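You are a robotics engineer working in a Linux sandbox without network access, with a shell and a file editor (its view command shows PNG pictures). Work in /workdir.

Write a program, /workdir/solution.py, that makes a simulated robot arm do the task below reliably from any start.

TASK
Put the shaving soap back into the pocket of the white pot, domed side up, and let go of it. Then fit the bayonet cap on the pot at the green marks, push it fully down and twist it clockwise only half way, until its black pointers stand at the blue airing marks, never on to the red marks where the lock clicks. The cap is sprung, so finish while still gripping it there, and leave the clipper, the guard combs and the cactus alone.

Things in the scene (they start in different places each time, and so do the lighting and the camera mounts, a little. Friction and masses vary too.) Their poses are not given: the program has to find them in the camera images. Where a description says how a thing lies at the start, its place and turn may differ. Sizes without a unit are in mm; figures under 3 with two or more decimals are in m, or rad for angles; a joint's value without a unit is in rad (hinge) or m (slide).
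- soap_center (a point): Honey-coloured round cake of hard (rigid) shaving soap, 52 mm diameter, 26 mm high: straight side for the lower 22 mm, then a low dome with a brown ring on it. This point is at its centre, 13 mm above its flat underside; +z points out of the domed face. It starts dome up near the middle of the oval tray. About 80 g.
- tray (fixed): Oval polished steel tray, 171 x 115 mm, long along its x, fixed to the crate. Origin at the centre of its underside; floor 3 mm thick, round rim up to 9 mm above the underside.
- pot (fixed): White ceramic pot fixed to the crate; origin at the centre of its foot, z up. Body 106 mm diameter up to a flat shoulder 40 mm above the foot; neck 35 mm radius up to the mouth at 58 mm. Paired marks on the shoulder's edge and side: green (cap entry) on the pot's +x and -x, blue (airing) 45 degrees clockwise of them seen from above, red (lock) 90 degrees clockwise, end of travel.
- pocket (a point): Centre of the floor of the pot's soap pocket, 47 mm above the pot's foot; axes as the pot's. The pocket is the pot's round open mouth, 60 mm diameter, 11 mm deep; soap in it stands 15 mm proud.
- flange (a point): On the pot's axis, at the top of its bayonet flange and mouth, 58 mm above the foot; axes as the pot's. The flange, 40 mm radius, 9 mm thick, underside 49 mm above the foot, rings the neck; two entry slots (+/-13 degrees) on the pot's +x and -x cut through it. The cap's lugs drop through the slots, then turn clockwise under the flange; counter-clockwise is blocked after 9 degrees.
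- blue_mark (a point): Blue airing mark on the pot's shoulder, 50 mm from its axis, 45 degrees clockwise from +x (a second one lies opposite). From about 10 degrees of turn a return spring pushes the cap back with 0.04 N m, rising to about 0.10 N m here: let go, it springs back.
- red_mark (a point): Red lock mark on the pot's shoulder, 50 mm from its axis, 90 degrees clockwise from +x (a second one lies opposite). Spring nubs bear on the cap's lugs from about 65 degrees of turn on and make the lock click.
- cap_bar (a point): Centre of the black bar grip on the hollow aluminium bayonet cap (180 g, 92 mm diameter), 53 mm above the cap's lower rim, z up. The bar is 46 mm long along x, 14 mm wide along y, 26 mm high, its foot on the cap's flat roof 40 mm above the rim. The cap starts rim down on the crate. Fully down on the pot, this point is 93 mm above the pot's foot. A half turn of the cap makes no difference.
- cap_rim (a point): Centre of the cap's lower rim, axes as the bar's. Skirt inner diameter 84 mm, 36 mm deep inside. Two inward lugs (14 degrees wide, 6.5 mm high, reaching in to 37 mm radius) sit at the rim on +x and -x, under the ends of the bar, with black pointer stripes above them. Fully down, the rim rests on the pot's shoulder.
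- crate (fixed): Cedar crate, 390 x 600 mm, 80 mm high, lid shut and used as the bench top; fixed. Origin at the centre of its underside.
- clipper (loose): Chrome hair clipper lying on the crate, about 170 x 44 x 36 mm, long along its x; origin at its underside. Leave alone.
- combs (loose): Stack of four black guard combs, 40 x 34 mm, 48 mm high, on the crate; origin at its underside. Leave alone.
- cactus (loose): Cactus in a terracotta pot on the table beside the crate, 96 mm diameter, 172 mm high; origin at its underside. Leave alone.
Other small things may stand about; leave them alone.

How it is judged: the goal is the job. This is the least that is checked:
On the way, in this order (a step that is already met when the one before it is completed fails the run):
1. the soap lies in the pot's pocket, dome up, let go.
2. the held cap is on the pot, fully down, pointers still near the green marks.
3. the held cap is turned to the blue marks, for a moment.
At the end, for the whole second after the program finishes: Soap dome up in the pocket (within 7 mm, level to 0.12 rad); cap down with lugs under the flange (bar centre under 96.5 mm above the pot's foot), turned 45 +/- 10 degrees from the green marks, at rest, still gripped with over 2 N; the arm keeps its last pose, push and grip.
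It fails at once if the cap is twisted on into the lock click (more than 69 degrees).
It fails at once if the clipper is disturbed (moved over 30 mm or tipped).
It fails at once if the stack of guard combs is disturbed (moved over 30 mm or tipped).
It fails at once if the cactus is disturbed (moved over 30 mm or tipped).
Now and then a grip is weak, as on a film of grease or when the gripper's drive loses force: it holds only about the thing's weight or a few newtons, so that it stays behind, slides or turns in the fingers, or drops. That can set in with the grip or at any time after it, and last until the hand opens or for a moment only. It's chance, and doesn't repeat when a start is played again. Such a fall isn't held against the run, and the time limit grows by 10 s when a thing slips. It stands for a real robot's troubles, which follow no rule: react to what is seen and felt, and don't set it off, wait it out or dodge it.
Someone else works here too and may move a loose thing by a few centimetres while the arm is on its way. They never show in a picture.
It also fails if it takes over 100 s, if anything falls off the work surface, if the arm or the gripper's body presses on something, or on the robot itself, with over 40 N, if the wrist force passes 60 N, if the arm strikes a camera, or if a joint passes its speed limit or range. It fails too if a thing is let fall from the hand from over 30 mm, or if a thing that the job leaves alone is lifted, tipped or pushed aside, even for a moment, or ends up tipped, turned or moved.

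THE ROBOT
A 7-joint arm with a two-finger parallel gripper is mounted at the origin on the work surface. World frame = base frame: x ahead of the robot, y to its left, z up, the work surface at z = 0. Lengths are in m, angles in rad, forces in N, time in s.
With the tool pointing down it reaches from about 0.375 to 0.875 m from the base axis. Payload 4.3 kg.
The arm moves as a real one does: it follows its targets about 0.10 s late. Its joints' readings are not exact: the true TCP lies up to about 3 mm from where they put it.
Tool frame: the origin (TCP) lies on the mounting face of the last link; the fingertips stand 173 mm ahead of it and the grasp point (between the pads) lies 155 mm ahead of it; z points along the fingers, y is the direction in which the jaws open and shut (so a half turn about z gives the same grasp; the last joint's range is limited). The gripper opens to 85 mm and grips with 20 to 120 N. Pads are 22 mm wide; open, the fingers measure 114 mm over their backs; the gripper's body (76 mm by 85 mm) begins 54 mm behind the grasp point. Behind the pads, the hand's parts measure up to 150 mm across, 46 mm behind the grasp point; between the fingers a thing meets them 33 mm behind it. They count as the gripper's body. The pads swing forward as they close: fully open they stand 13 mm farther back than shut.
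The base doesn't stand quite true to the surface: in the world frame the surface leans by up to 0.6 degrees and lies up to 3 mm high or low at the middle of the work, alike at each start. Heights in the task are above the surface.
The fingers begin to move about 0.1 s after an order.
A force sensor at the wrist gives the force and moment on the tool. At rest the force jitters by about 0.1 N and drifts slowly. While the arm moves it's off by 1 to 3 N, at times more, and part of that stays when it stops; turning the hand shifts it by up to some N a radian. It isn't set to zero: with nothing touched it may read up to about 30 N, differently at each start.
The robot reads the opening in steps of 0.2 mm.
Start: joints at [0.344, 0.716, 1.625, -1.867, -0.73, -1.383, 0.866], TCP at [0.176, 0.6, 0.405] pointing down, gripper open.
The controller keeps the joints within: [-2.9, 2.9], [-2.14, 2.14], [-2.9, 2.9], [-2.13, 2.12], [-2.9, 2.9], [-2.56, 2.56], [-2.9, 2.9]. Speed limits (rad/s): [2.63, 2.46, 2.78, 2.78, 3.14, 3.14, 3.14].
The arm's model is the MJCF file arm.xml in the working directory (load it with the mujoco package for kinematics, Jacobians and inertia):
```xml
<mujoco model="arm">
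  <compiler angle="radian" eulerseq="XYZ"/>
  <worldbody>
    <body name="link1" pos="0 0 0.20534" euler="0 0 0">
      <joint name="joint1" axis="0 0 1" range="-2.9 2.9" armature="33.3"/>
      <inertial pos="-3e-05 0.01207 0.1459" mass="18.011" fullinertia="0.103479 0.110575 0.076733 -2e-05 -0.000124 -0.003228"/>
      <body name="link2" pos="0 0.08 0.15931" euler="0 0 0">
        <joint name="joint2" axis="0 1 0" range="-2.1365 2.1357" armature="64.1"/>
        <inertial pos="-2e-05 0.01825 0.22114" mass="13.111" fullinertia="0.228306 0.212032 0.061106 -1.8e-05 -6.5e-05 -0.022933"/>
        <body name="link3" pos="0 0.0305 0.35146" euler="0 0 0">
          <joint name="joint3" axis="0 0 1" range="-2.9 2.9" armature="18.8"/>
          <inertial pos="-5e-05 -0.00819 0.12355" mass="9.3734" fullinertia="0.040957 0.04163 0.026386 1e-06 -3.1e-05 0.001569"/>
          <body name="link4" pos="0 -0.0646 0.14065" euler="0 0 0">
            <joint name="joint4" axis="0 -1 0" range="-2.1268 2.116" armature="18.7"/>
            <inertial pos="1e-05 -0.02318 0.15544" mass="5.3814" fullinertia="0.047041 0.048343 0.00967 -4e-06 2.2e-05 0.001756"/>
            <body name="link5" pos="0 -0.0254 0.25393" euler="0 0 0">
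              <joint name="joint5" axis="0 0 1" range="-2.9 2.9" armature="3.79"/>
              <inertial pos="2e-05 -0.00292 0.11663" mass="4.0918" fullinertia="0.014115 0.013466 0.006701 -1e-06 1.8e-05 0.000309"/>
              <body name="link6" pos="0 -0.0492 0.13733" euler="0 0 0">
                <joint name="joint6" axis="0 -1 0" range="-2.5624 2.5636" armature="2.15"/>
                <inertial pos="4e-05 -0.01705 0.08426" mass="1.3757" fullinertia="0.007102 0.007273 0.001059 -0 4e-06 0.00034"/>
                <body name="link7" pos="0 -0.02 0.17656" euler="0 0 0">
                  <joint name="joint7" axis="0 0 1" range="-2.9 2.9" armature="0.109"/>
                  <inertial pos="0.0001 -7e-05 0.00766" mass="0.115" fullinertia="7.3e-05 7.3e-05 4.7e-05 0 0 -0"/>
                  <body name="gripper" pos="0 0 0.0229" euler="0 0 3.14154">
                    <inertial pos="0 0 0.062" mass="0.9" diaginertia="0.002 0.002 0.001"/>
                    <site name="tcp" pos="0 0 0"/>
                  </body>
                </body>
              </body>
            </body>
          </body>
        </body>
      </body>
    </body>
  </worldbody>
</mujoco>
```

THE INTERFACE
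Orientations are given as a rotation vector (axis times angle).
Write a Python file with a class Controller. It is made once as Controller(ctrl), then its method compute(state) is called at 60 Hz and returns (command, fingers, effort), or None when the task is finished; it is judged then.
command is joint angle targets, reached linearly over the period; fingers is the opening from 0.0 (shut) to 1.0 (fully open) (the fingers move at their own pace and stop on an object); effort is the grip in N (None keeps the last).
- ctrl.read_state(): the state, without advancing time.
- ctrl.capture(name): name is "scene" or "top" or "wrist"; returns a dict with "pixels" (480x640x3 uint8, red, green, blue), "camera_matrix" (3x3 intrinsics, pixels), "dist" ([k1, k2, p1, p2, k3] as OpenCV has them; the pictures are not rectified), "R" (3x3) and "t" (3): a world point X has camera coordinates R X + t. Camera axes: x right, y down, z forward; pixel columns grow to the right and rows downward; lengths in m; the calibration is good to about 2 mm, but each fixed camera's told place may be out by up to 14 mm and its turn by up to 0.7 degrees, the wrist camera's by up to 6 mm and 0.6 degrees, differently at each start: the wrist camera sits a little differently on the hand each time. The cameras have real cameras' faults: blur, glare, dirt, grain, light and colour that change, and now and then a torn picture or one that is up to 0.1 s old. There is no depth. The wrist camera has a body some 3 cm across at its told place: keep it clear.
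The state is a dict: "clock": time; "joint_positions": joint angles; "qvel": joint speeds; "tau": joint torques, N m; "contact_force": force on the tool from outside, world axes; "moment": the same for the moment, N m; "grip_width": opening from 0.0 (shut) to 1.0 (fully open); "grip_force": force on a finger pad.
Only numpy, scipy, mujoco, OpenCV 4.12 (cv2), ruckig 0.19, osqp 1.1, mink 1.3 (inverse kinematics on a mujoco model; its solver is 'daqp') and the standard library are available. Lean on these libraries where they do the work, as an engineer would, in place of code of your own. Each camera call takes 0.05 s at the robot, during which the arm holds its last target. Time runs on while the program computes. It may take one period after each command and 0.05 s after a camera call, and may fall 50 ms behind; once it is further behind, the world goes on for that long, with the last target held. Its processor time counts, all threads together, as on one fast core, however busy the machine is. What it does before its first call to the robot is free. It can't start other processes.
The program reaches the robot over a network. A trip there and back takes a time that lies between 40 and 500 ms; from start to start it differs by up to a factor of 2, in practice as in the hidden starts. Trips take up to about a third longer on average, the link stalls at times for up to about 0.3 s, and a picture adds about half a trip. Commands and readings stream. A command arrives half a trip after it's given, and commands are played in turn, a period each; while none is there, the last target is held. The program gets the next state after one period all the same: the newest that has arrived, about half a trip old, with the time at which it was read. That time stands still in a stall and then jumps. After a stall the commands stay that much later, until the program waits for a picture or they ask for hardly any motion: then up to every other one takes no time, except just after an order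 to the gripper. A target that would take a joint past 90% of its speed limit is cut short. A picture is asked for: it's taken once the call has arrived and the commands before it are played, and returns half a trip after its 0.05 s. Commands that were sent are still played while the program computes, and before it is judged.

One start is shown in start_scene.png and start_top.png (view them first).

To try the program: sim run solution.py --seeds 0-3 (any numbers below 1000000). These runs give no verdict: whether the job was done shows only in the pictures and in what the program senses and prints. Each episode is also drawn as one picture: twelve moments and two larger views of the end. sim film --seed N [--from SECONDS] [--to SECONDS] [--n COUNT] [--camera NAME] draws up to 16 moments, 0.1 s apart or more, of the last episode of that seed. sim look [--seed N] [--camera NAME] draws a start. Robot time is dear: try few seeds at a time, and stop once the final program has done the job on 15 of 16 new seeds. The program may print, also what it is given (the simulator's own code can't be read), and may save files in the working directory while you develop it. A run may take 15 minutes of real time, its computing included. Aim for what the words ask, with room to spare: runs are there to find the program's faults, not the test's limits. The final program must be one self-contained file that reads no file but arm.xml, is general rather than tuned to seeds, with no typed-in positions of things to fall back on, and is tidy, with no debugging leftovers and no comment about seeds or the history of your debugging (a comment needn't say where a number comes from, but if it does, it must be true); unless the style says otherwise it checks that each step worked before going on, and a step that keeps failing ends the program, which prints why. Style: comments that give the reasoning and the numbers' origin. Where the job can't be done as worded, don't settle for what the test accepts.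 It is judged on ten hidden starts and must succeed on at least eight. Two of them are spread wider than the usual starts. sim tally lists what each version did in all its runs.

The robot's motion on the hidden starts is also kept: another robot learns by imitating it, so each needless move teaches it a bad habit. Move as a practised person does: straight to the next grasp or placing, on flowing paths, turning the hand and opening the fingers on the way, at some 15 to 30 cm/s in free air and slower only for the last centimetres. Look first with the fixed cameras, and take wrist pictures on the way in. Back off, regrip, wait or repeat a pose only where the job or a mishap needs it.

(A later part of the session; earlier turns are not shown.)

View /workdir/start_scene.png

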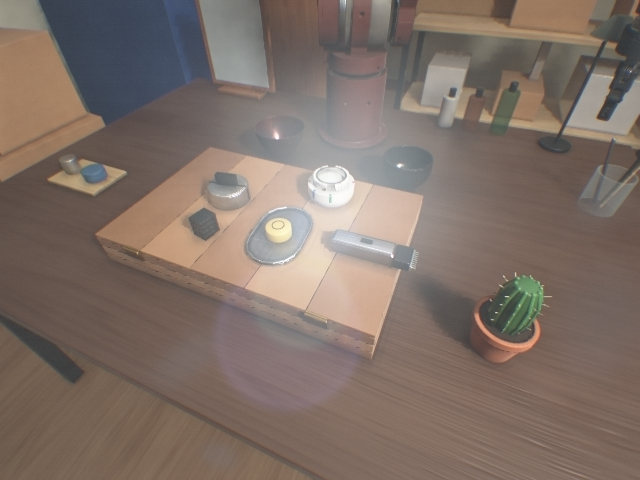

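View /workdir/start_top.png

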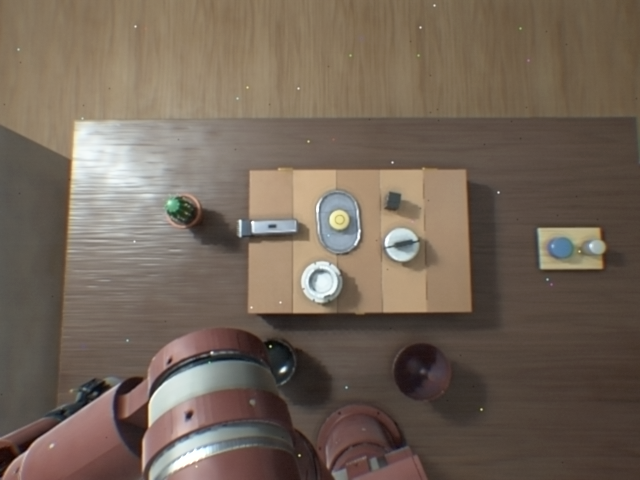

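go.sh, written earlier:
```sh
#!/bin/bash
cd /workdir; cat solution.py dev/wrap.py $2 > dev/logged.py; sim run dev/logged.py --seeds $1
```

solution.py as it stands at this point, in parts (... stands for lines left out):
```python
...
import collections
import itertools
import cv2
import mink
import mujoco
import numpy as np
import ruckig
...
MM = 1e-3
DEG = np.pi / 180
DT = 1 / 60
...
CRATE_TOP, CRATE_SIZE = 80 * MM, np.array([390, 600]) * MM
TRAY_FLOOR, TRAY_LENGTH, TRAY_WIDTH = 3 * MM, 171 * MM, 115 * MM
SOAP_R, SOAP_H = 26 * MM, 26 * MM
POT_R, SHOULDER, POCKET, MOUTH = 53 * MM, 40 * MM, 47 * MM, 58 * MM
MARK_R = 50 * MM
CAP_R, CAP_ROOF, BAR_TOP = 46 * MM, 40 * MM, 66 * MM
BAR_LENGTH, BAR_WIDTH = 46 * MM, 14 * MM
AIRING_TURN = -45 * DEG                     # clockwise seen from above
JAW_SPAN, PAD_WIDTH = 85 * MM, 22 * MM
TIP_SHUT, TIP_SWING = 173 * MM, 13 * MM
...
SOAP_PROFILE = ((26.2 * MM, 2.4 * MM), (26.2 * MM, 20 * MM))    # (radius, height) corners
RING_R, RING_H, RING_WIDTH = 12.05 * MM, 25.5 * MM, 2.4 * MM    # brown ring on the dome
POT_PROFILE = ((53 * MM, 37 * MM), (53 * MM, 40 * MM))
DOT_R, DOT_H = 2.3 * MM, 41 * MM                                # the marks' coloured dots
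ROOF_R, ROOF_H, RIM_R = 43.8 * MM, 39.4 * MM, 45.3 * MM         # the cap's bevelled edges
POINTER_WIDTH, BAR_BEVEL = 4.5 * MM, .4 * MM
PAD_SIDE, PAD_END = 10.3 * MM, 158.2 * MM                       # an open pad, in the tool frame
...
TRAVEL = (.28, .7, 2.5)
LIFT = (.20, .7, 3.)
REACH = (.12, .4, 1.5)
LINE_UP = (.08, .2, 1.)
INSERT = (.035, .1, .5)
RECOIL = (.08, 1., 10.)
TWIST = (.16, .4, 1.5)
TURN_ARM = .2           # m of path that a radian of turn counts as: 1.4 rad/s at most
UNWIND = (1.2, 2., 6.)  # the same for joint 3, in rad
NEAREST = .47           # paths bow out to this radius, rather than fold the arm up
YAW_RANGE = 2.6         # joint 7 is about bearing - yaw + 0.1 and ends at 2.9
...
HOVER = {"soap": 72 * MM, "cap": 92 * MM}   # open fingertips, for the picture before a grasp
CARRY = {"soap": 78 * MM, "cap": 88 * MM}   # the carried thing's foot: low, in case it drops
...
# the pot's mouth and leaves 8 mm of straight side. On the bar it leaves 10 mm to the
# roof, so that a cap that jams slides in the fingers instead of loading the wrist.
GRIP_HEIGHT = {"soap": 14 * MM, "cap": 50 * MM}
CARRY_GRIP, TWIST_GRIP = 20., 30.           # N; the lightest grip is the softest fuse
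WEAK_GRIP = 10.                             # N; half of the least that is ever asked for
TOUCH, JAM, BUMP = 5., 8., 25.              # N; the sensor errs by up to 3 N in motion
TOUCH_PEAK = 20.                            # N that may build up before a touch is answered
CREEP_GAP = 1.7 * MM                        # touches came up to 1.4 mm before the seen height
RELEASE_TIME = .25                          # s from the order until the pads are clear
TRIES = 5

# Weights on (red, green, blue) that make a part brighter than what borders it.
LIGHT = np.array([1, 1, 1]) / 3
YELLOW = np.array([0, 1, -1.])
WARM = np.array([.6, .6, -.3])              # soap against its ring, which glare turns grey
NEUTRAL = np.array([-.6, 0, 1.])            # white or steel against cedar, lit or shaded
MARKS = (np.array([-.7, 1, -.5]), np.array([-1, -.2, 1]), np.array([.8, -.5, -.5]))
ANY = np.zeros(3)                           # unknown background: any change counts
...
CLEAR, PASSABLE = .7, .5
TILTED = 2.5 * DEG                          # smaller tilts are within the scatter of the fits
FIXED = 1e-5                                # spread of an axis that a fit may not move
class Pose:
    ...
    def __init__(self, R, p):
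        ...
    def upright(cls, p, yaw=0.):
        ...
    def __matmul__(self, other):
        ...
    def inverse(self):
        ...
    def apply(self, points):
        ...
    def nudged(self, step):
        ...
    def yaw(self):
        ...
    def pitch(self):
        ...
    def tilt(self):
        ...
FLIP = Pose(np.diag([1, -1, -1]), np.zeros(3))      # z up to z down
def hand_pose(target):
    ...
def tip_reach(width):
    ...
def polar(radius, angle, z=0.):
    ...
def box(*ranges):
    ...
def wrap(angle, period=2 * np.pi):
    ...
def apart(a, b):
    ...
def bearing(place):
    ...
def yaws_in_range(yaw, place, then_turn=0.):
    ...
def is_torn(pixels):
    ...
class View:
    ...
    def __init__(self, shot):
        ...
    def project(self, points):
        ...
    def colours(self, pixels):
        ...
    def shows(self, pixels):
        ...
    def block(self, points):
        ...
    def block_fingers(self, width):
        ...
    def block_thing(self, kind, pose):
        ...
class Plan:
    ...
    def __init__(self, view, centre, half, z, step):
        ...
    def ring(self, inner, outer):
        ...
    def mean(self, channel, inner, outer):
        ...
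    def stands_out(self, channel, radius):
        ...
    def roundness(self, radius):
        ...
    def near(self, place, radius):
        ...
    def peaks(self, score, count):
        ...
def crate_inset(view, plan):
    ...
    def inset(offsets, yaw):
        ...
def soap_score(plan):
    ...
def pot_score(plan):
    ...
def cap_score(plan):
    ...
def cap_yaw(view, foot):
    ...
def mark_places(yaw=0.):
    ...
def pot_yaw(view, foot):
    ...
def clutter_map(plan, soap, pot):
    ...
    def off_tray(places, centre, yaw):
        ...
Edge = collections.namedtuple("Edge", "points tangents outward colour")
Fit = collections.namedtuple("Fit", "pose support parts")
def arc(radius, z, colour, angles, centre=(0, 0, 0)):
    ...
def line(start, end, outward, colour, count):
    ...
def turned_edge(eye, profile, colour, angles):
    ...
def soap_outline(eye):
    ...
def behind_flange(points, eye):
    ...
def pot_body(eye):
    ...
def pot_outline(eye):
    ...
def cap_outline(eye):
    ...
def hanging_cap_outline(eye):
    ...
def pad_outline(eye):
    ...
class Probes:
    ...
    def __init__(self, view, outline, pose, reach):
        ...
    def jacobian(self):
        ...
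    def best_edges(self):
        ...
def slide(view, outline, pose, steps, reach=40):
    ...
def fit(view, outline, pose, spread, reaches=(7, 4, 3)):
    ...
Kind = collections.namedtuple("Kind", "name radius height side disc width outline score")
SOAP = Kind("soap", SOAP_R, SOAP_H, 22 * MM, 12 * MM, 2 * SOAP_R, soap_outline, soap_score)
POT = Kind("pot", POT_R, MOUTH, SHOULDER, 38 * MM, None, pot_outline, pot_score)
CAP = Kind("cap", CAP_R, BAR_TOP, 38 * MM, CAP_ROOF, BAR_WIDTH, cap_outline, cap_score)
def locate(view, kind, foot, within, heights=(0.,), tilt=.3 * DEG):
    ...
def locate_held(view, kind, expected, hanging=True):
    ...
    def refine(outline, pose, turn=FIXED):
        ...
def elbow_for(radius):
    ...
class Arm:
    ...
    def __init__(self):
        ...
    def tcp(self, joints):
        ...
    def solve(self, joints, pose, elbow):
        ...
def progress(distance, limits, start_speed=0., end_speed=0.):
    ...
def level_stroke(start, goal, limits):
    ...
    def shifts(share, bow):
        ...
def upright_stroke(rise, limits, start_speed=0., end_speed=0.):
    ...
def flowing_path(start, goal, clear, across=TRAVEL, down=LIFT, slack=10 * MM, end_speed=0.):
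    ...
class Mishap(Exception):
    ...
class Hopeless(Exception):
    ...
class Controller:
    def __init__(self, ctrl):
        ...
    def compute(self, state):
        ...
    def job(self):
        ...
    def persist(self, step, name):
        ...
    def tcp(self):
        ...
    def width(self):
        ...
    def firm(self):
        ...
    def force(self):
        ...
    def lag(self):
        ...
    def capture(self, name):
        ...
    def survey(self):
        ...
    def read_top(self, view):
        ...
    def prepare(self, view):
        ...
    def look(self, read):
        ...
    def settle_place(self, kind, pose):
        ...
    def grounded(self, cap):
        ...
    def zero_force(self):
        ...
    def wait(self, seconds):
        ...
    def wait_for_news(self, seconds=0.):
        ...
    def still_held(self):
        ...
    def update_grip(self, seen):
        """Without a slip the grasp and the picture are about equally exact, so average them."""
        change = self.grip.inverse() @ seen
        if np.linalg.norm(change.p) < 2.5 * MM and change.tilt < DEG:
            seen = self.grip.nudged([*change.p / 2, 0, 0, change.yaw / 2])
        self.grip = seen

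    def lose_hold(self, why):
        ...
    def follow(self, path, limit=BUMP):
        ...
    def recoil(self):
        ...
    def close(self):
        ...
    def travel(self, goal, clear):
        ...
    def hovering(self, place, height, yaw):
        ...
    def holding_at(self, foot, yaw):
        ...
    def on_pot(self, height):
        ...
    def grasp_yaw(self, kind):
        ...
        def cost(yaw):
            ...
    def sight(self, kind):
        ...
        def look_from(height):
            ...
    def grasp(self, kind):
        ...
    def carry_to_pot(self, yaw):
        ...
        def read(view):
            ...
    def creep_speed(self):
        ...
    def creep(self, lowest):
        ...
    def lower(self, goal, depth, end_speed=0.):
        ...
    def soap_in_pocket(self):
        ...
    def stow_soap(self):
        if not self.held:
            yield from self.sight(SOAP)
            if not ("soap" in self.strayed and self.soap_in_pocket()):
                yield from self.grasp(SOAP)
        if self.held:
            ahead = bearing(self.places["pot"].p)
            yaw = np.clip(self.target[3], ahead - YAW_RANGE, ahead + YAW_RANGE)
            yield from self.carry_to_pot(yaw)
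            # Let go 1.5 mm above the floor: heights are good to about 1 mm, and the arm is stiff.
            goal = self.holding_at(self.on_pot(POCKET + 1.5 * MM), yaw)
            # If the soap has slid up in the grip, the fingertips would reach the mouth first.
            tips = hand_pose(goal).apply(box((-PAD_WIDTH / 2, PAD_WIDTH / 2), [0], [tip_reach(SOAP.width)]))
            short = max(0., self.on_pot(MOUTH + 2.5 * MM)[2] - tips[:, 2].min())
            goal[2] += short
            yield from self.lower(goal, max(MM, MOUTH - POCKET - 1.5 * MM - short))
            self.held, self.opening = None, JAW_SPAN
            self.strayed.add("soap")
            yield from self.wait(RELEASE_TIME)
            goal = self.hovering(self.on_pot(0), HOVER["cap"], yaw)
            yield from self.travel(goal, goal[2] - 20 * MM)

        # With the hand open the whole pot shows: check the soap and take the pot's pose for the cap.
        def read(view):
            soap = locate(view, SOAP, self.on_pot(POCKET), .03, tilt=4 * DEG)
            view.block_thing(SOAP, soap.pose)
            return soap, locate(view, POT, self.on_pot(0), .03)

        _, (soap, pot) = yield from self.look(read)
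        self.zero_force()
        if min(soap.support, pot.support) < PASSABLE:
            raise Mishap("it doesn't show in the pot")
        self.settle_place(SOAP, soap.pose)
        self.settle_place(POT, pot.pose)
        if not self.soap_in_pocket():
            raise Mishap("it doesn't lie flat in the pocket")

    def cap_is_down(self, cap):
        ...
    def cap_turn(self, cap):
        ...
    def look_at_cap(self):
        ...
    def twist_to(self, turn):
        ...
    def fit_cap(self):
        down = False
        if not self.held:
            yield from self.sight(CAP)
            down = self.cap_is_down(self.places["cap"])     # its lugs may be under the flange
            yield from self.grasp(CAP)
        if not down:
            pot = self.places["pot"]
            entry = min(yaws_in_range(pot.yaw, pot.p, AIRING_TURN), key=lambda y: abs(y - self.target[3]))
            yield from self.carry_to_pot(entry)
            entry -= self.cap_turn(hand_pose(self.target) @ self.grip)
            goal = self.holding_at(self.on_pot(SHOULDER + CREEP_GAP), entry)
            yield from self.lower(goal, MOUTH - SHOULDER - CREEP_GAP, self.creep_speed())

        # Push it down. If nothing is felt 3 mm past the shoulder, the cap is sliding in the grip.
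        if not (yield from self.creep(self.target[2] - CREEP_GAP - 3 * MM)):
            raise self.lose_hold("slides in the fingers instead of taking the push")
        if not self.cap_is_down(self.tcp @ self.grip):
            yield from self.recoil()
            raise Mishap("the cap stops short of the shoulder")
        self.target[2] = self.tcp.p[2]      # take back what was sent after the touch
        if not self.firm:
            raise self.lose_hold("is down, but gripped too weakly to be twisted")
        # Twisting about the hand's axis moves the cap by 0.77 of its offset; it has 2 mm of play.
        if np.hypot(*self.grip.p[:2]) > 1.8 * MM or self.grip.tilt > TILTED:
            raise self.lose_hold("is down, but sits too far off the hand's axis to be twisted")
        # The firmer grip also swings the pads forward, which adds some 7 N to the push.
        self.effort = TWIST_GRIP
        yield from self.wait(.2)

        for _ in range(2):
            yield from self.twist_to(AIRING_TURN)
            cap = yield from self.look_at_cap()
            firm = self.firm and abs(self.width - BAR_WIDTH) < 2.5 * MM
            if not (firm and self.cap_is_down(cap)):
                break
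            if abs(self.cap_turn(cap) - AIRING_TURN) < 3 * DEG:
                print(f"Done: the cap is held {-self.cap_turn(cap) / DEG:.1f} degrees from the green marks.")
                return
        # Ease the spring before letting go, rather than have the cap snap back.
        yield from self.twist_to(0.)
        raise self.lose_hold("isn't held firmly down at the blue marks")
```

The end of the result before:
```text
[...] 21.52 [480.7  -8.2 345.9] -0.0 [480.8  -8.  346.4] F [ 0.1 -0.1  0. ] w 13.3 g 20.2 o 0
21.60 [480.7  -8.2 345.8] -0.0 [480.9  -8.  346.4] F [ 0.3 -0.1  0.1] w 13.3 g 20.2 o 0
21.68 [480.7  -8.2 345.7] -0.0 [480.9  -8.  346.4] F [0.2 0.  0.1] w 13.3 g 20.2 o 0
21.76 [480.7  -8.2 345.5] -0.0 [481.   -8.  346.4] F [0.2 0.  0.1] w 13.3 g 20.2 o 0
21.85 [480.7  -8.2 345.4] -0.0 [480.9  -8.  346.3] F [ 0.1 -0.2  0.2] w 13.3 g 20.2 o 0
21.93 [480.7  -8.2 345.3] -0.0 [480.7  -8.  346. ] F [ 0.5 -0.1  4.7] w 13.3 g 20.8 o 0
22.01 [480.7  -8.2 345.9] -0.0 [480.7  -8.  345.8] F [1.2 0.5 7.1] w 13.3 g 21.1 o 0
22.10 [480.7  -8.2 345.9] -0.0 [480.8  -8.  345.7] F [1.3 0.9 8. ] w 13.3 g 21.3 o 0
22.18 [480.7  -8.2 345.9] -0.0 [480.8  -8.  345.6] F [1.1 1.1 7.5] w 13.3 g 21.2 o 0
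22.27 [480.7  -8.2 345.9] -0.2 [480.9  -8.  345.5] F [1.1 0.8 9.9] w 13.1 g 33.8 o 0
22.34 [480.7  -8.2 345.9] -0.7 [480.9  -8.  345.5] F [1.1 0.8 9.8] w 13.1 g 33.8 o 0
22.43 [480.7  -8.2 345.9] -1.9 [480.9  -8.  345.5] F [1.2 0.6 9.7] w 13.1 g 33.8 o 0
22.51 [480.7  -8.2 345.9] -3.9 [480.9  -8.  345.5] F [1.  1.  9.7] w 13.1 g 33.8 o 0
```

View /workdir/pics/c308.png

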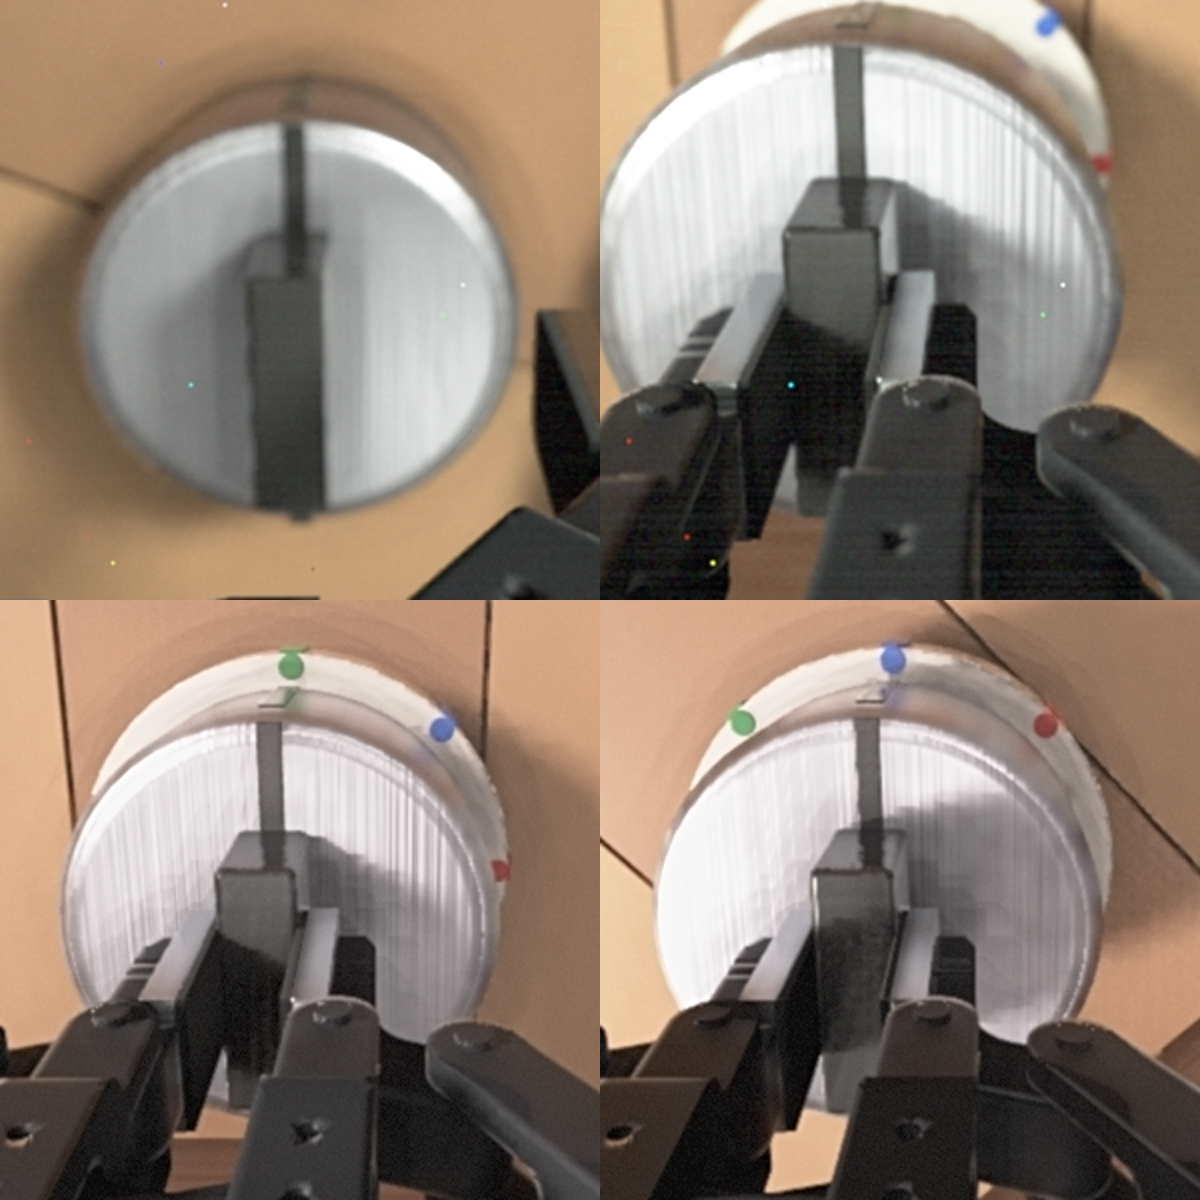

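```bash
cd /workdir && cat > dev/t18.py <<'E'
import sys,glob,pickle,os; sys.path.insert(0,'dev'); sys.path.insert(0,'.')
import numpy as np, solution as S
np.set_printoptions(precision=1,suppress=True,linewidth=190); arm=S.Arm()
for f in sorted(glob.glob('data/r_*.pkl'),key=os.path.getmtime):
    D=pickle.load(open(f,'rb')); sh=[s for s in D['shots'] if s['cam']=='wrist']; log=D['log']
    T=np.array([l[0]['clock'] for l in log]); G=np.array([l[0]['grip_force'] for l in log]); F=np.array([l[4] for l in log]); W=np.array([l[0]['grip_width']*85 for l in log])
    Z=np.array([arm.tcp(l[0]['joint_positions']).p[2]*1e3 for l in log]); print(f)
    for s,n in zip(sh,sh[1:]):
        t0,t1=s['state']['clock'],n['state']['clock']; m=(T>=t0)&(T<t1)
        if s['held']=='soap' and not n['held']:
            m&=G>10
            if m.any(): print('   soap: max F %.1f lowest tcp - floor %.1f grip %.1f..%.1f'%(np.linalg.norm(F[m],axis=1).max(),Z[m].min()-n['places']['pot'][1][2]*1e3-47,G[m].min(),G[m].max()))
        if s['held']=='cap':
            k=np.flatnonzero(m&(np.linalg.norm(F,axis=1)>2.5)); m&=np.arange(len(T))<(k[0] if len(k) else 1e9)
            if m.any(): print('   cap descent grip %.1f..%.1f'%(G[m].min(),G[m].max()))
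        if n['held']=='cap' and not s['held']:
            m&=(Z>312)&(W<15)
            if m.any(): print('   cap carry grip %.1f..%.1f'%(G[m].min(),G[m].max()))
E
python dev/t18.py
```

```text
data/r_263067.pkl
   soap: max F 0.8 lowest tcp - floor 181.9 grip 21.0..21.0
   cap carry grip 20.8..20.8
   cap descent grip 20.8..21.1
data/r_198037.pkl
   soap: max F 0.9 lowest tcp - floor 183.7 grip 21.0..21.0
   cap carry grip 20.1..20.1
   cap descent grip 20.1..20.4
data/r_212044.pkl
   soap: max F 51.9 lowest tcp - floor 179.4 grip 14.6..51.6
   cap carry grip 20.5..20.6
   cap descent grip 20.5..20.5
   cap descent grip 20.6..20.8
data/r_227027.pkl
   cap carry grip 20.8..20.8
   cap descent grip 0.0..0.0
   cap descent grip 0.0..0.0
   cap descent grip 0.0..0.0
   cap carry grip 0.0..31.9
data/r_203925.pkl
   soap: max F 1.9 lowest tcp - floor 183.3 grip 21.0..21.0
   cap carry grip 17.1..22.7
   cap descent grip 22.7..23.0
data/r_234055.pkl
   soap: max F 21.6 lowest tcp - floor 184.8 grip 21.0..22.6
   cap carry grip 19.1..24.1
   cap descent grip 19.4..19.4
   cap descent grip 19.4..19.4
   cap carry grip 22.2..32.3
data/r_237913.pkl
   soap: max F 1.0 lowest tcp - floor 183.5 grip 21.0..21.0
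   cap carry grip 21.0..21.0
   cap descent grip 21.0..21.2
data/r_192918.pkl
   soap: max F 1.2 lowest tcp - floor 183.7 grip 21.0..21.0
   cap carry grip 21.5..21.6
   cap descent grip 21.5..21.8
data/r_232080.pkl
   soap: max F 0.9 lowest tcp - floor 182.0 grip 21.1..21.1
   cap carry grip 19.9..19.9
   cap descent grip 19.9..20.2
data/r_208997.pkl
   soap: max F 1.2 lowest tcp - floor 183.0 grip 21.0..21.0
   cap carry grip 21.0..21.1
   cap descent grip 21.0..21.0
   cap descent grip 19.5..19.6
   cap carry grip 15.7..35.5
data/r_212928.pkl
   soap: max F 0.8 lowest tcp - floor 183.9 grip 21.0..21.0
   cap carry grip 18.9..21.7
   cap descent grip 21.7..21.9
data/r_199089.pkl
   soap: max F 1.2 lowest tcp - floor 184.2 grip 21.0..21.0
   cap carry grip 21.2..21.2
   cap descent grip 21.2..21.4
data/r_239992.pkl
   soap: max F 1.0 lowest tcp - floor 184.4 grip 21.0..21.0
   cap carry grip 21.5..21.5
   cap descent grip 21.5..21.8
data/r_216000.pkl
   soap: max F 0.9 lowest tcp - floor 183.7 grip 21.0..21.0
   cap carry grip 21.3..21.3
   cap descent grip 21.3..21.5
data/r_186997.pkl
   soap: max F 0.9 lowest tcp - floor 183.3 grip 21.0..21.0
   cap carry grip 20.2..20.3
   cap descent grip 20.2..20.5
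```

```bash
cd /workdir && cp solution.py dev/v_before308.py && python - <<'E'
s=open('solution.py').read()
def rep(a,b):
    global s
    assert s.count(a)==1,a
    s=s.replace(a,b)
rep('''CREEP_GAP = 1.7 * MM                        # touches came up to 1.4 mm before the seen height
''','''# The arm is so stiff that meeting a seat 1.5 mm early, at speed, can pass the wrist's 60 N.
SEEN_HEIGHT_ERROR = 3 * MM                  # of the cap in one picture; measured against touch
CREEP_GAP = 1.7 * MM                        # the cap creeps down at least this last bit
SOAP_GAP = 2.5 * MM                         # the soap is let go this far above the pocket's floor
''')
rep('''        """Without a slip the grasp and the picture are about equally exact, so average them."""
        change = self.grip.inverse() @ seen
        if np.linalg.norm(change.p) < 2.5 * MM and change.tilt < DEG:
''','''        """Without a slip the grasp and the picture are about equally exact, so average them.

        A hanging thing slides down, not up, so a rise takes more to be believed.
        """
        change = self.grip.inverse() @ seen
        if np.hypot(*change.p[:2]) < 2.5 * MM and -2.5 * MM < change.p[2] < 4 * MM and change.tilt < DEG:
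''')
rep('''            # Let go 1.5 mm above the floor: heights are good to about 1 mm, and the arm is stiff.
            goal = self.holding_at(self.on_pot(POCKET + 1.5 * MM), yaw)
''','''            goal = self.holding_at(self.on_pot(POCKET + SOAP_GAP), yaw)
''')
rep("MOUTH - POCKET - 1.5 * MM - short","MOUTH - POCKET - SOAP_GAP - short")
rep('''        down = False
        if not self.held:
''','''        down, gap = False, CREEP_GAP
        if not self.held:
''')
rep('''            yield from self.carry_to_pot(entry)
            entry -= self.cap_turn(hand_pose(self.target) @ self.grip)
            goal = self.holding_at(self.on_pot(SHOULDER + CREEP_GAP), entry)
            yield from self.lower(goal, MOUTH - SHOULDER - CREEP_GAP, self.creep_speed())

        # Push it down. If nothing is felt 3 mm past the shoulder, the cap is sliding in the grip.
        if not (yield from self.creep(self.target[2] - CREEP_GAP - 3 * MM)):
''','''            gripped = self.grip.p[2]
            yield from self.carry_to_pot(entry)
            entry -= self.cap_turn(hand_pose(self.target) @ self.grip)
            # Creep further by as much as the picture moved the cap, since it may be wrong.
            moved = np.inf if self.doubtful else abs(self.grip.p[2] - gripped)
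            gap += min(moved, SEEN_HEIGHT_ERROR)
            goal = self.holding_at(self.on_pot(SHOULDER + gap), entry)
            yield from self.lower(goal, MOUTH - SHOULDER - gap, self.creep_speed())

        # Push it down. If nothing is felt 3.5 mm past the shoulder, the cap is sliding in the grip.
        if not (yield from self.creep(self.target[2] - gap - 3.5 * MM)):
''')
rep('''        self.target[2] = self.tcp.p[2]      # take back what was sent after the touch
''','''        self.target[2] = self.tcp.p[2]      # take back what was sent after the touch
        # The touch tells the cap's height in the hand better than any picture.
        self.grip.p[2] += (self.tcp @ self.grip).p[2] - self.on_pot(SHOULDER)[2]
''')
open('solution.py','w').write(s)
E
awk 'length>110' solution.py; cat dev/inj_jam.py
cat > dev/inj_high.py <<'E'

# the in-hand picture puts the cap a further 2 mm too high
_lh=locate_held
def locate_held(view,kind,expected,hanging=True):
    f=_lh(view,kind,expected,hanging)
    return f._replace(pose=f.pose.nudged([0,0,.002,0,0,0])) if kind is CAP else f
E
dev/go.sh 308 dev/inj_high.py
```

```text
_L=Controller
class Controller(_L):
    done=set()
    def lower(s,goal,depth,end_speed=0.):
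        if s.held.name not in s.done:
            s.done=s.done|{s.held.name}; goal=goal.copy()
            ang=goal[3]+(np.pi/2 if s.id%2 else 0)
            goal[:3]+=polar(.0035 if s.held is CAP else .007,ang); s.say('INJECT offset',s.id%2)
        yield from super().lower(goal,depth,end_speed)
    def job(s):
        yield from super().job()
        for _ in range(3):
            yield from s.wait(.7); s.say('hold',s.force)
seed 308: ran (30.27 s, 0.13 s of it while the program computed)
  peaks (forces smoothed over 0.04 s; joint_speed as a share of its limit): {'wrist_N': 14.51, 'joint_speed': 0.44}; upsets: ['cap was moved 21 mm at 2.7 s']
  printed:
      0.8 lag 0.40 {'soap': array([ 467.5, -180. ]), 'cap': array([550. , 202.5]), 'pot': array([477.5,  -7.5])} capyaw 112
    id 186997
      5.3 look x1 | [ 471.6 -183.3   86.3] y-0.0 t0.0 s0.85
      9.3 look x1 | [481.6 -10.4 162.7] y73.7 t0.1 s0.81 | [480.2  -8.   83. ] y0.1 t0.0 s0.93
            vs expected [0.3 0.3 0.6] pitch -0.0 grip 21.0 N 50.6 mm F [-0.3 -0.2 -0.6] dpot [-1.3  2.8  3. ]
     10.5 entry servo err [ 0.  -0.3]
     12.2 look x1 | [478.3  -9.7 126.5] y-0.0 t0.0 s0.87 | [480.2  -8.1  82.7] y0.0 t0.0 s0.96
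     14.3 look x1 | [562.1 187.   81.5] y112.8 t0.0 s0.79
    16.9 s, fitting the cap: the cap slipped out of the fingers.
     18.4 look x1 | [556.7 185.8  82.9] y113.8 t0.0 s0.90
     23.5 look x1 | [480.7  -5.9 176.2] y-0.1 t0.1 s0.84 | [480.8  -7.9  82.7] y-0.1 t0.0 s0.95
            vs expected [-0.3  0.7  3.3] pitch -0.0 grip 20.1 N 13.3 mm F [ 0.   0.2 -1.5] dpot [ 0.6  0.2 -0. ]
     24.9 entry servo err [ 0.  -0.5]
     26.4 creep True foot-seat 2.4 [ 1.  -0.1  5.6] r 0.48
     28.8 look x1 | [480.5  -6.7 125. ] y-45.0 t0.0 s0.93
            vs expected [-1.2  0.4  2.5] pitch -0.0 grip 34.0 N 13.1 mm F [-2.6 -3.4  7.1] dpot [-0.3  1.2 42.3]
    Done: the cap is held 44.8 degrees from the green marks.
    mount [ 5.8 -2.9 -0.3  6.  -2.7 -0.7  5.9 -2.8 -0.7  6.  -2.8 -0.8  5.9 -2.9 -0.4]
seed 308 drawn, picture: /workdir/pics/film_49_308.png
1 run
```

```bash
cd /workdir && md5sum solution.py && sim run solution.py --seeds 400-403
```

```text
d2b7cfe623d6e314fe879e1c66c102ae  solution.py
seed 400: ran (31.14 s, 0.09 s of it while the program computed)
  peaks (forces smoothed over 0.04 s; joint_speed as a share of its limit): {'wrist_N': 20.72, 'joint_speed': 0.48}
  printed:
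    7.9 s, putting the soap in the pocket: the soap slipped out of the fingers.
    Done: the cap is held 44.7 degrees from the green marks.
seed 401: ran (25.77 s, 0.17 s of it while the program computed)
  peaks (forces smoothed over 0.04 s; joint_speed as a share of its limit): {'wrist_N': 17.63, 'joint_speed': 0.44}; upsets: ['cap was moved 19 mm at 9.7 s']
  printed:
    Done: the cap is held 44.9 degrees from the green marks.
seed 402: ran (25.4 s, 0.16 s of it while the program computed)
  peaks (forces smoothed over 0.04 s; joint_speed as a share of its limit): {'wrist_N': 17.63, 'joint_speed': 0.44}; upsets: ['cap was moved 20 mm at 2.1 s']
  printed:
    Done: the cap is held 44.6 degrees from the green marks.
seed 403: ran (25.45 s, 0.17 s of it while the program computed)
  peaks (forces smoothed over 0.04 s; joint_speed as a share of its limit): {'wrist_N': 18.13, 'joint_speed': 0.45}; upsets: ['cap was moved 28 mm at 2.5 s']
  printed:
    Done: the cap is held 44.9 degrees from the green marks.
seed 400 drawn, picture: /workdir/pics/film_53_400.png
seed 401 drawn, picture: /workdir/pics/film_53_401.png
seed 402 drawn, picture: /workdir/pics/film_53_402.png
seed 403 drawn, picture: /workdir/pics/film_53_403.png
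4 run
```

```bash
cd /workdir && sim run solution.py --seeds 404-407
```

```text
seed 404: ran (26.12 s, 0.11 s of it while the program computed)
  peaks (forces smoothed over 0.04 s; joint_speed as a share of its limit): {'wrist_N': 17.66, 'joint_speed': 0.44}; upsets: ['cap was moved 27 mm at 3.4 s']
  printed:
    Done: the cap is held 44.7 degrees from the green marks.
seed 405: ran (26.65 s, 0.1 s of it while the program computed)
  peaks (forces smoothed over 0.04 s; joint_speed as a share of its limit): {'wrist_N': 18.74, 'joint_speed': 0.45}
  printed:
    Done: the cap is held 45.0 degrees from the green marks.
seed 406: ran (26.98 s, 0.09 s of it while the program computed)
  peaks (forces smoothed over 0.04 s; joint_speed as a share of its limit): {'wrist_N': 19.3, 'joint_speed': 0.6}
  printed:
    Done: the cap is held 44.7 degrees from the green marks.
seed 407: ran (27.83 s, 0.1 s of it while the program computed)
  peaks (forces smoothed over 0.04 s; joint_speed as a share of its limit): {'wrist_N': 14.69, 'joint_speed': 0.54}
  printed:
    Done: the cap is held 44.6 degrees from the green marks.
seed 404 drawn, picture: /workdir/pics/film_57_404.png
seed 405 drawn, picture: /workdir/pics/film_57_405.png
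seed 406 drawn, picture: /workdir/pics/film_57_406.png
seed 407 drawn, picture: /workdir/pics/film_57_407.png
4 run
```

```bash
cd /workdir && sim run solution.py --seeds 408-411
```

```text
seed 408: ran (24.42 s, 0.15 s of it while the program computed)
  peaks (forces smoothed over 0.04 s; joint_speed as a share of its limit): {'wrist_N': 23.48, 'joint_speed': 0.54}; upsets: ['cap was moved 26 mm at 6.8 s']
  printed:
    Done: the cap is held 44.6 degrees from the green marks.
seed 409: ran (26.17 s, 0.1 s of it while the program computed)
  peaks (forces smoothed over 0.04 s; joint_speed as a share of its limit): {'wrist_N': 21.57, 'joint_speed': 0.53}
  printed:
    Done: the cap is held 44.6 degrees from the green marks.
seed 410: ran (26.43 s, 0.08 s of it while the program computed)
  peaks (forces smoothed over 0.04 s; joint_speed as a share of its limit): {'wrist_N': 17.92, 'joint_speed': 0.44}
  printed:
    Done: the cap is held 44.6 degrees from the green marks.
seed 411: ran (35.53 s, 0.13 s of it while the program computed)
  peaks (forces smoothed over 0.04 s; joint_speed as a share of its limit): {'wrist_N': 17.55, 'joint_speed': 0.49}; upsets: ['cap was moved 29 mm at 7.2 s']
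  printed:
    15.2 s, fitting the cap: the cap slipped out of the fingers.
    24.5 s, fitting the cap: the cap stops short of the shoulder.
    Done: the cap is held 45.2 degrees from the green marks.
seed 408 drawn, picture: /workdir/pics/film_61_408.png
seed 409 drawn, picture: /workdir/pics/film_61_409.png
seed 410 drawn, picture: /workdir/pics/film_61_410.png
seed 411 drawn, picture: /workdir/pics/film_61_411.png
4 run
```

```bash
cd /workdir && sim film --seed 411 --from 14 --to 35.5 --n 16 --camera wrist; sim run solution.py --seeds 412-415
```

```text
picture: /workdir/pics/part_3_411.png
seed 412: ran (26.4 s, 0.29 s of it while the program computed)
  peaks (forces smoothed over 0.04 s; joint_speed as a share of its limit): {'wrist_N': 14.94, 'joint_speed': 0.61}
  printed:
    Done: the cap is held 44.7 degrees from the green marks.
seed 413: ran (28.05 s, 0.28 s of it while the program computed)
  peaks (forces smoothed over 0.04 s; joint_speed as a share of its limit): {'wrist_N': 14.95, 'joint_speed': 0.56}; upsets: ['cap was moved 29 mm at 3.2 s']
  printed:
    Done: the cap is held 44.8 degrees from the green marks.
seed 414: ran (25.45 s, 0.09 s of it while the program computed)
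  peaks (forces smoothed over 0.04 s; joint_speed as a share of its limit): {'wrist_N': 20.31, 'joint_speed': 0.52}
  printed:
    Done: the cap is held 44.5 degrees from the green marks.
seed 415: ran (25.15 s, 0.15 s of it while the program computed)
  peaks (forces smoothed over 0.04 s; joint_speed as a share of its limit): {'wrist_N': 10.47, 'joint_speed': 0.5}
  printed:
    Done: the cap is held 44.7 degrees from the green marks.
seed 412 drawn, picture: /workdir/pics/film_65_412.png
seed 413 drawn, picture: /workdir/pics/film_65_413.png
seed 414 drawn, picture: /workdir/pics/film_65_414.png
seed 415 drawn, picture: /workdir/pics/film_65_415.png
4 run
```

View /workdir/pics/part_3_411.png

```bash
cd /workdir && python - <<'E'
import cv2,glob,numpy as np
t=[]
for s in range(400,416):
    im=cv2.imread(glob.glob('pics/film_*_%d.png'%s)[0])[675:1125,:600][100:400,110:450].copy()
    cv2.putText(im,str(s),(4,22),0,.7,(0,255,255),2); t.append(im)
cv2.imwrite('pics/ends.png',np.vstack([np.hstack(t[i:i+4]) for i in range(0,16,4)]))
E
sim tally; md5sum solution.py
```

View /workdir/pics/ends.png

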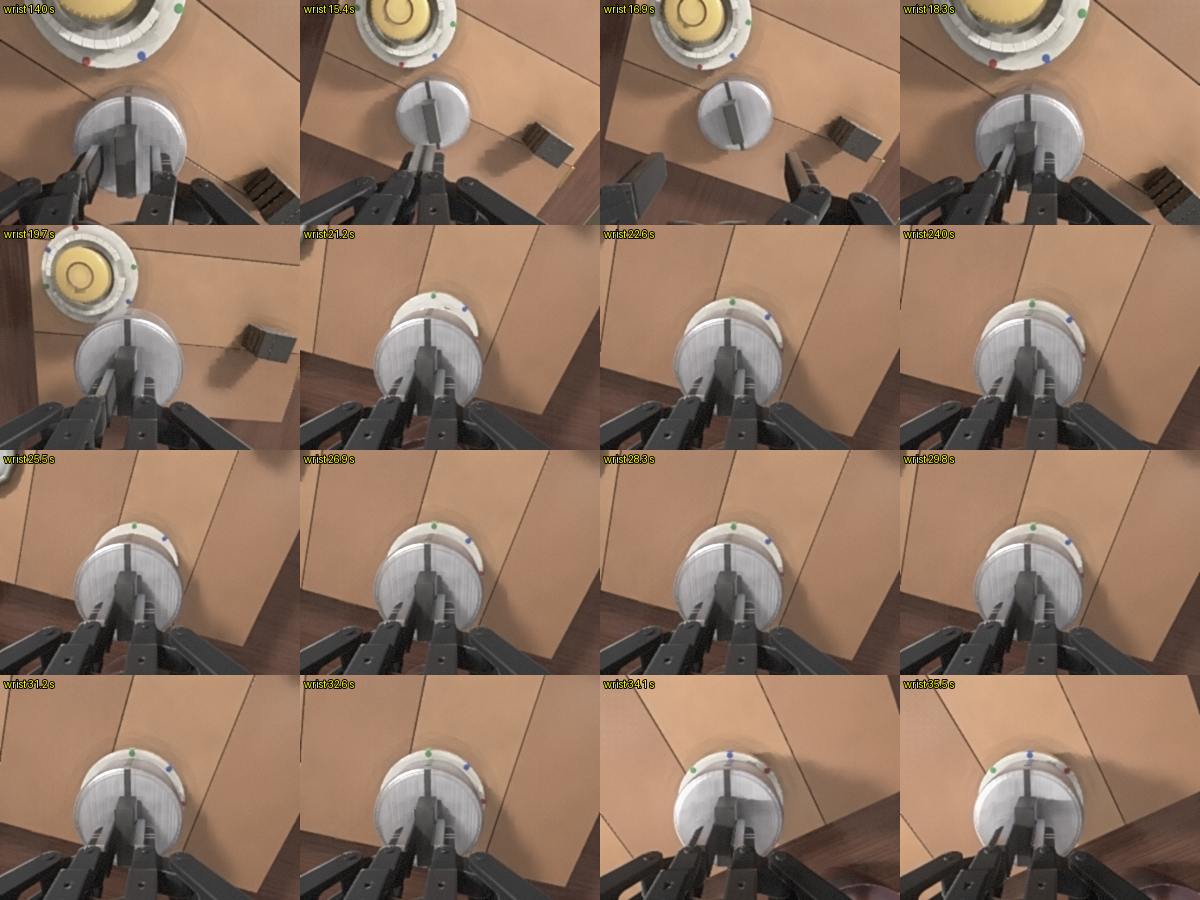

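```text
versions 1-7: 16 runs
version 8, dev/probe3.py: 1 runs, on seeds 21; peak wrist force 0 N, highest fall 0 mm, largest shift of a thing to be left alone 0 mm
version 9, dev/logged.py: 4 runs, on seeds 29,40,54,56; peak wrist force 35 N, highest fall 0 mm, largest shift of a thing to be left alone 0 mm
version 10, dev/logged.py: 1 runs, on seeds 29; peak wrist force 17 N, highest fall 0 mm, largest shift of a thing to be left alone 0 mm
version 11, solution.py: 4 runs, on seeds 100-103; peak wrist force 47 N, highest fall 0 mm, largest shift of a thing to be left alone 0 mm
version 12, dev/logged.py: 1 runs, on seeds 103; peak wrist force 18 N, highest fall 0 mm, largest shift of a thing to be left alone 0 mm
version 13, dev/logged.py: 3 runs, on seeds 103-105; peak wrist force 30 N, highest fall 0 mm, largest shift of a thing to be left alone 0 mm
version 14, solution.py: 4 runs, on seeds 200-203; peak wrist force 23 N, highest fall 0 mm, largest shift of a thing to be left alone 0 mm
version 15, dev/logged.py: 1 runs, on seeds 200; peak wrist force 21 N, highest fall 0 mm, largest shift of a thing to be left alone 0 mm
version 16, solution.py: 12 runs, on seeds 300-311; peak wrist force 61 N, highest fall 0 mm, largest shift of a thing to be left alone 0 mm
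version 17, dev/logged.py: 1 runs, on seeds 308; peak wrist force 14 N, highest fall 0 mm, largest shift of a thing to be left alone 0 mm
version 18, dev/logged.py: 1 runs, on seeds 308; peak wrist force 14 N, highest fall 0 mm, largest shift of a thing to be left alone 0 mm
version 19, solution.py as it stands: 16 runs, on seeds 400-415; peak wrist force 24 N, highest fall 29 mm, largest shift of a thing to be left alone 0 mm
d2b7cfe623d6e314fe879e1c66c102ae  solution.py
```

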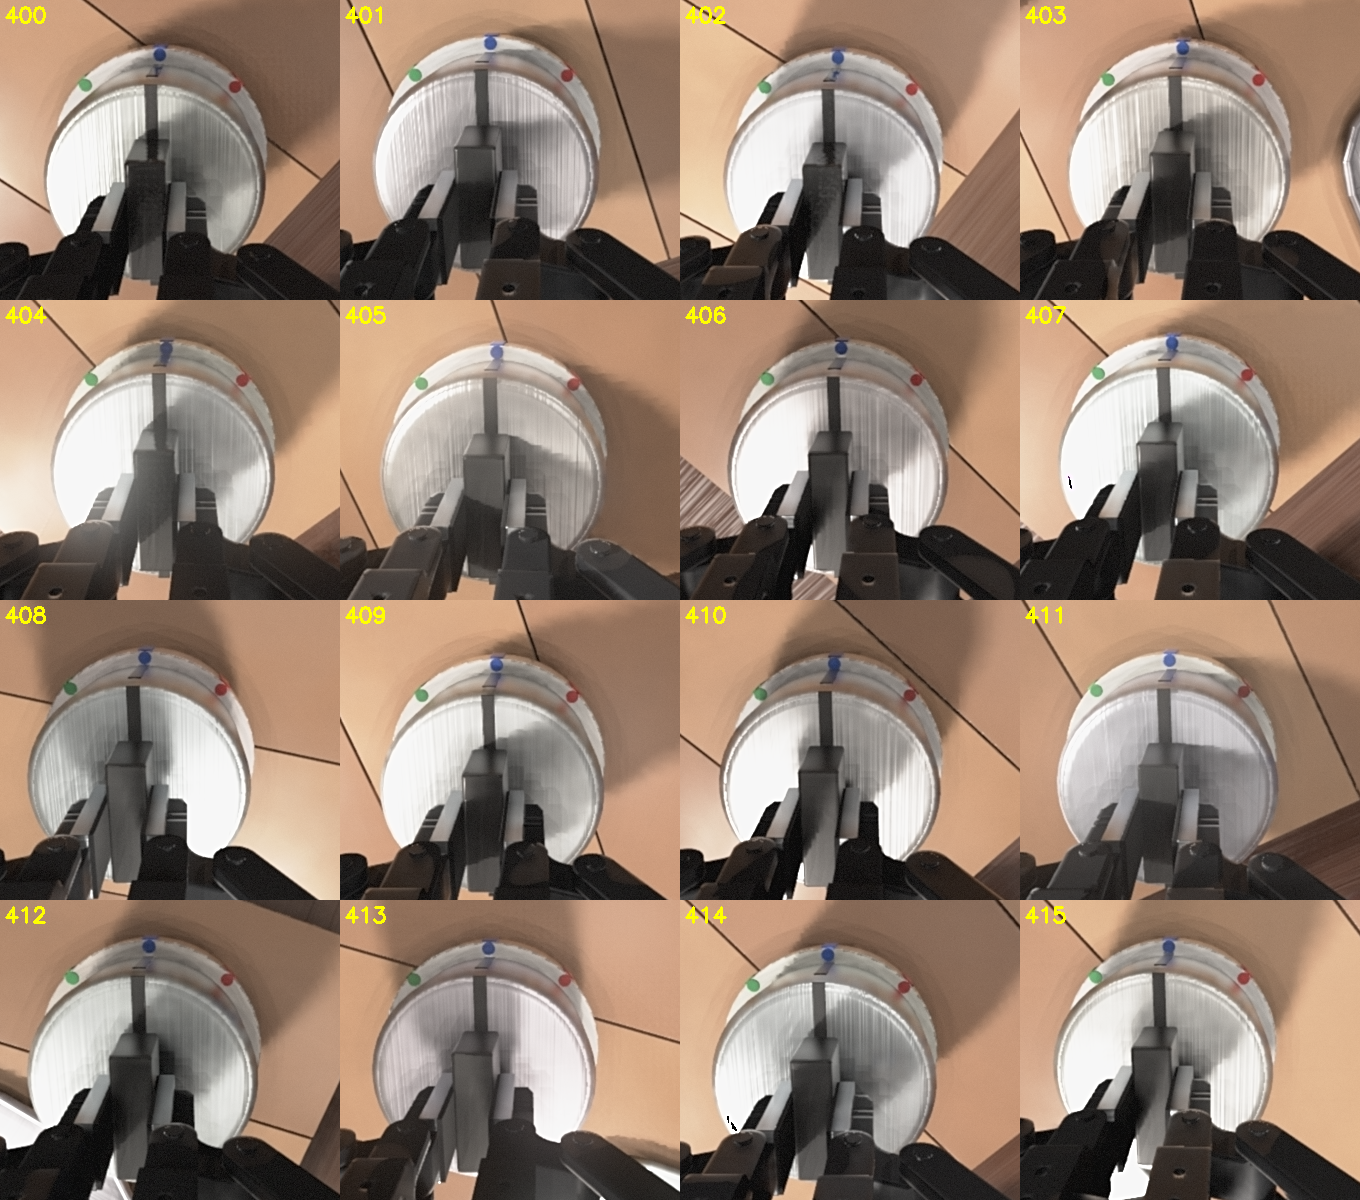

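```bash
cd /workdir && sim film --seed 400 --from 6.7 --to 8.2 --n 16 --camera wrist; grep -nE "seed|debug|TODO|open\(" solution.py; python -c "import ast;ast.parse(open('solution.py').read())"
```

View /workdir/pics/part_4_400.png

```text
picture: /workdir/pics/part_4_400.png
```

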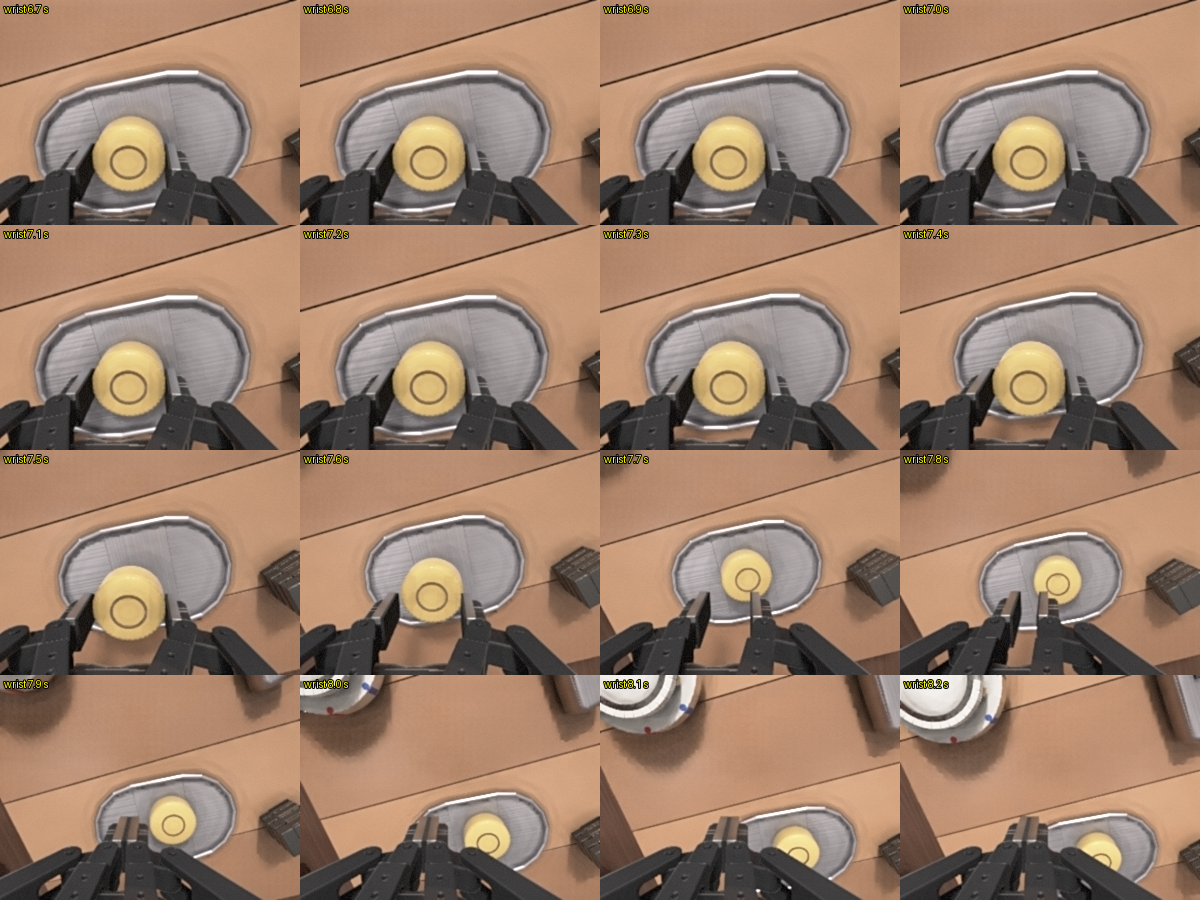

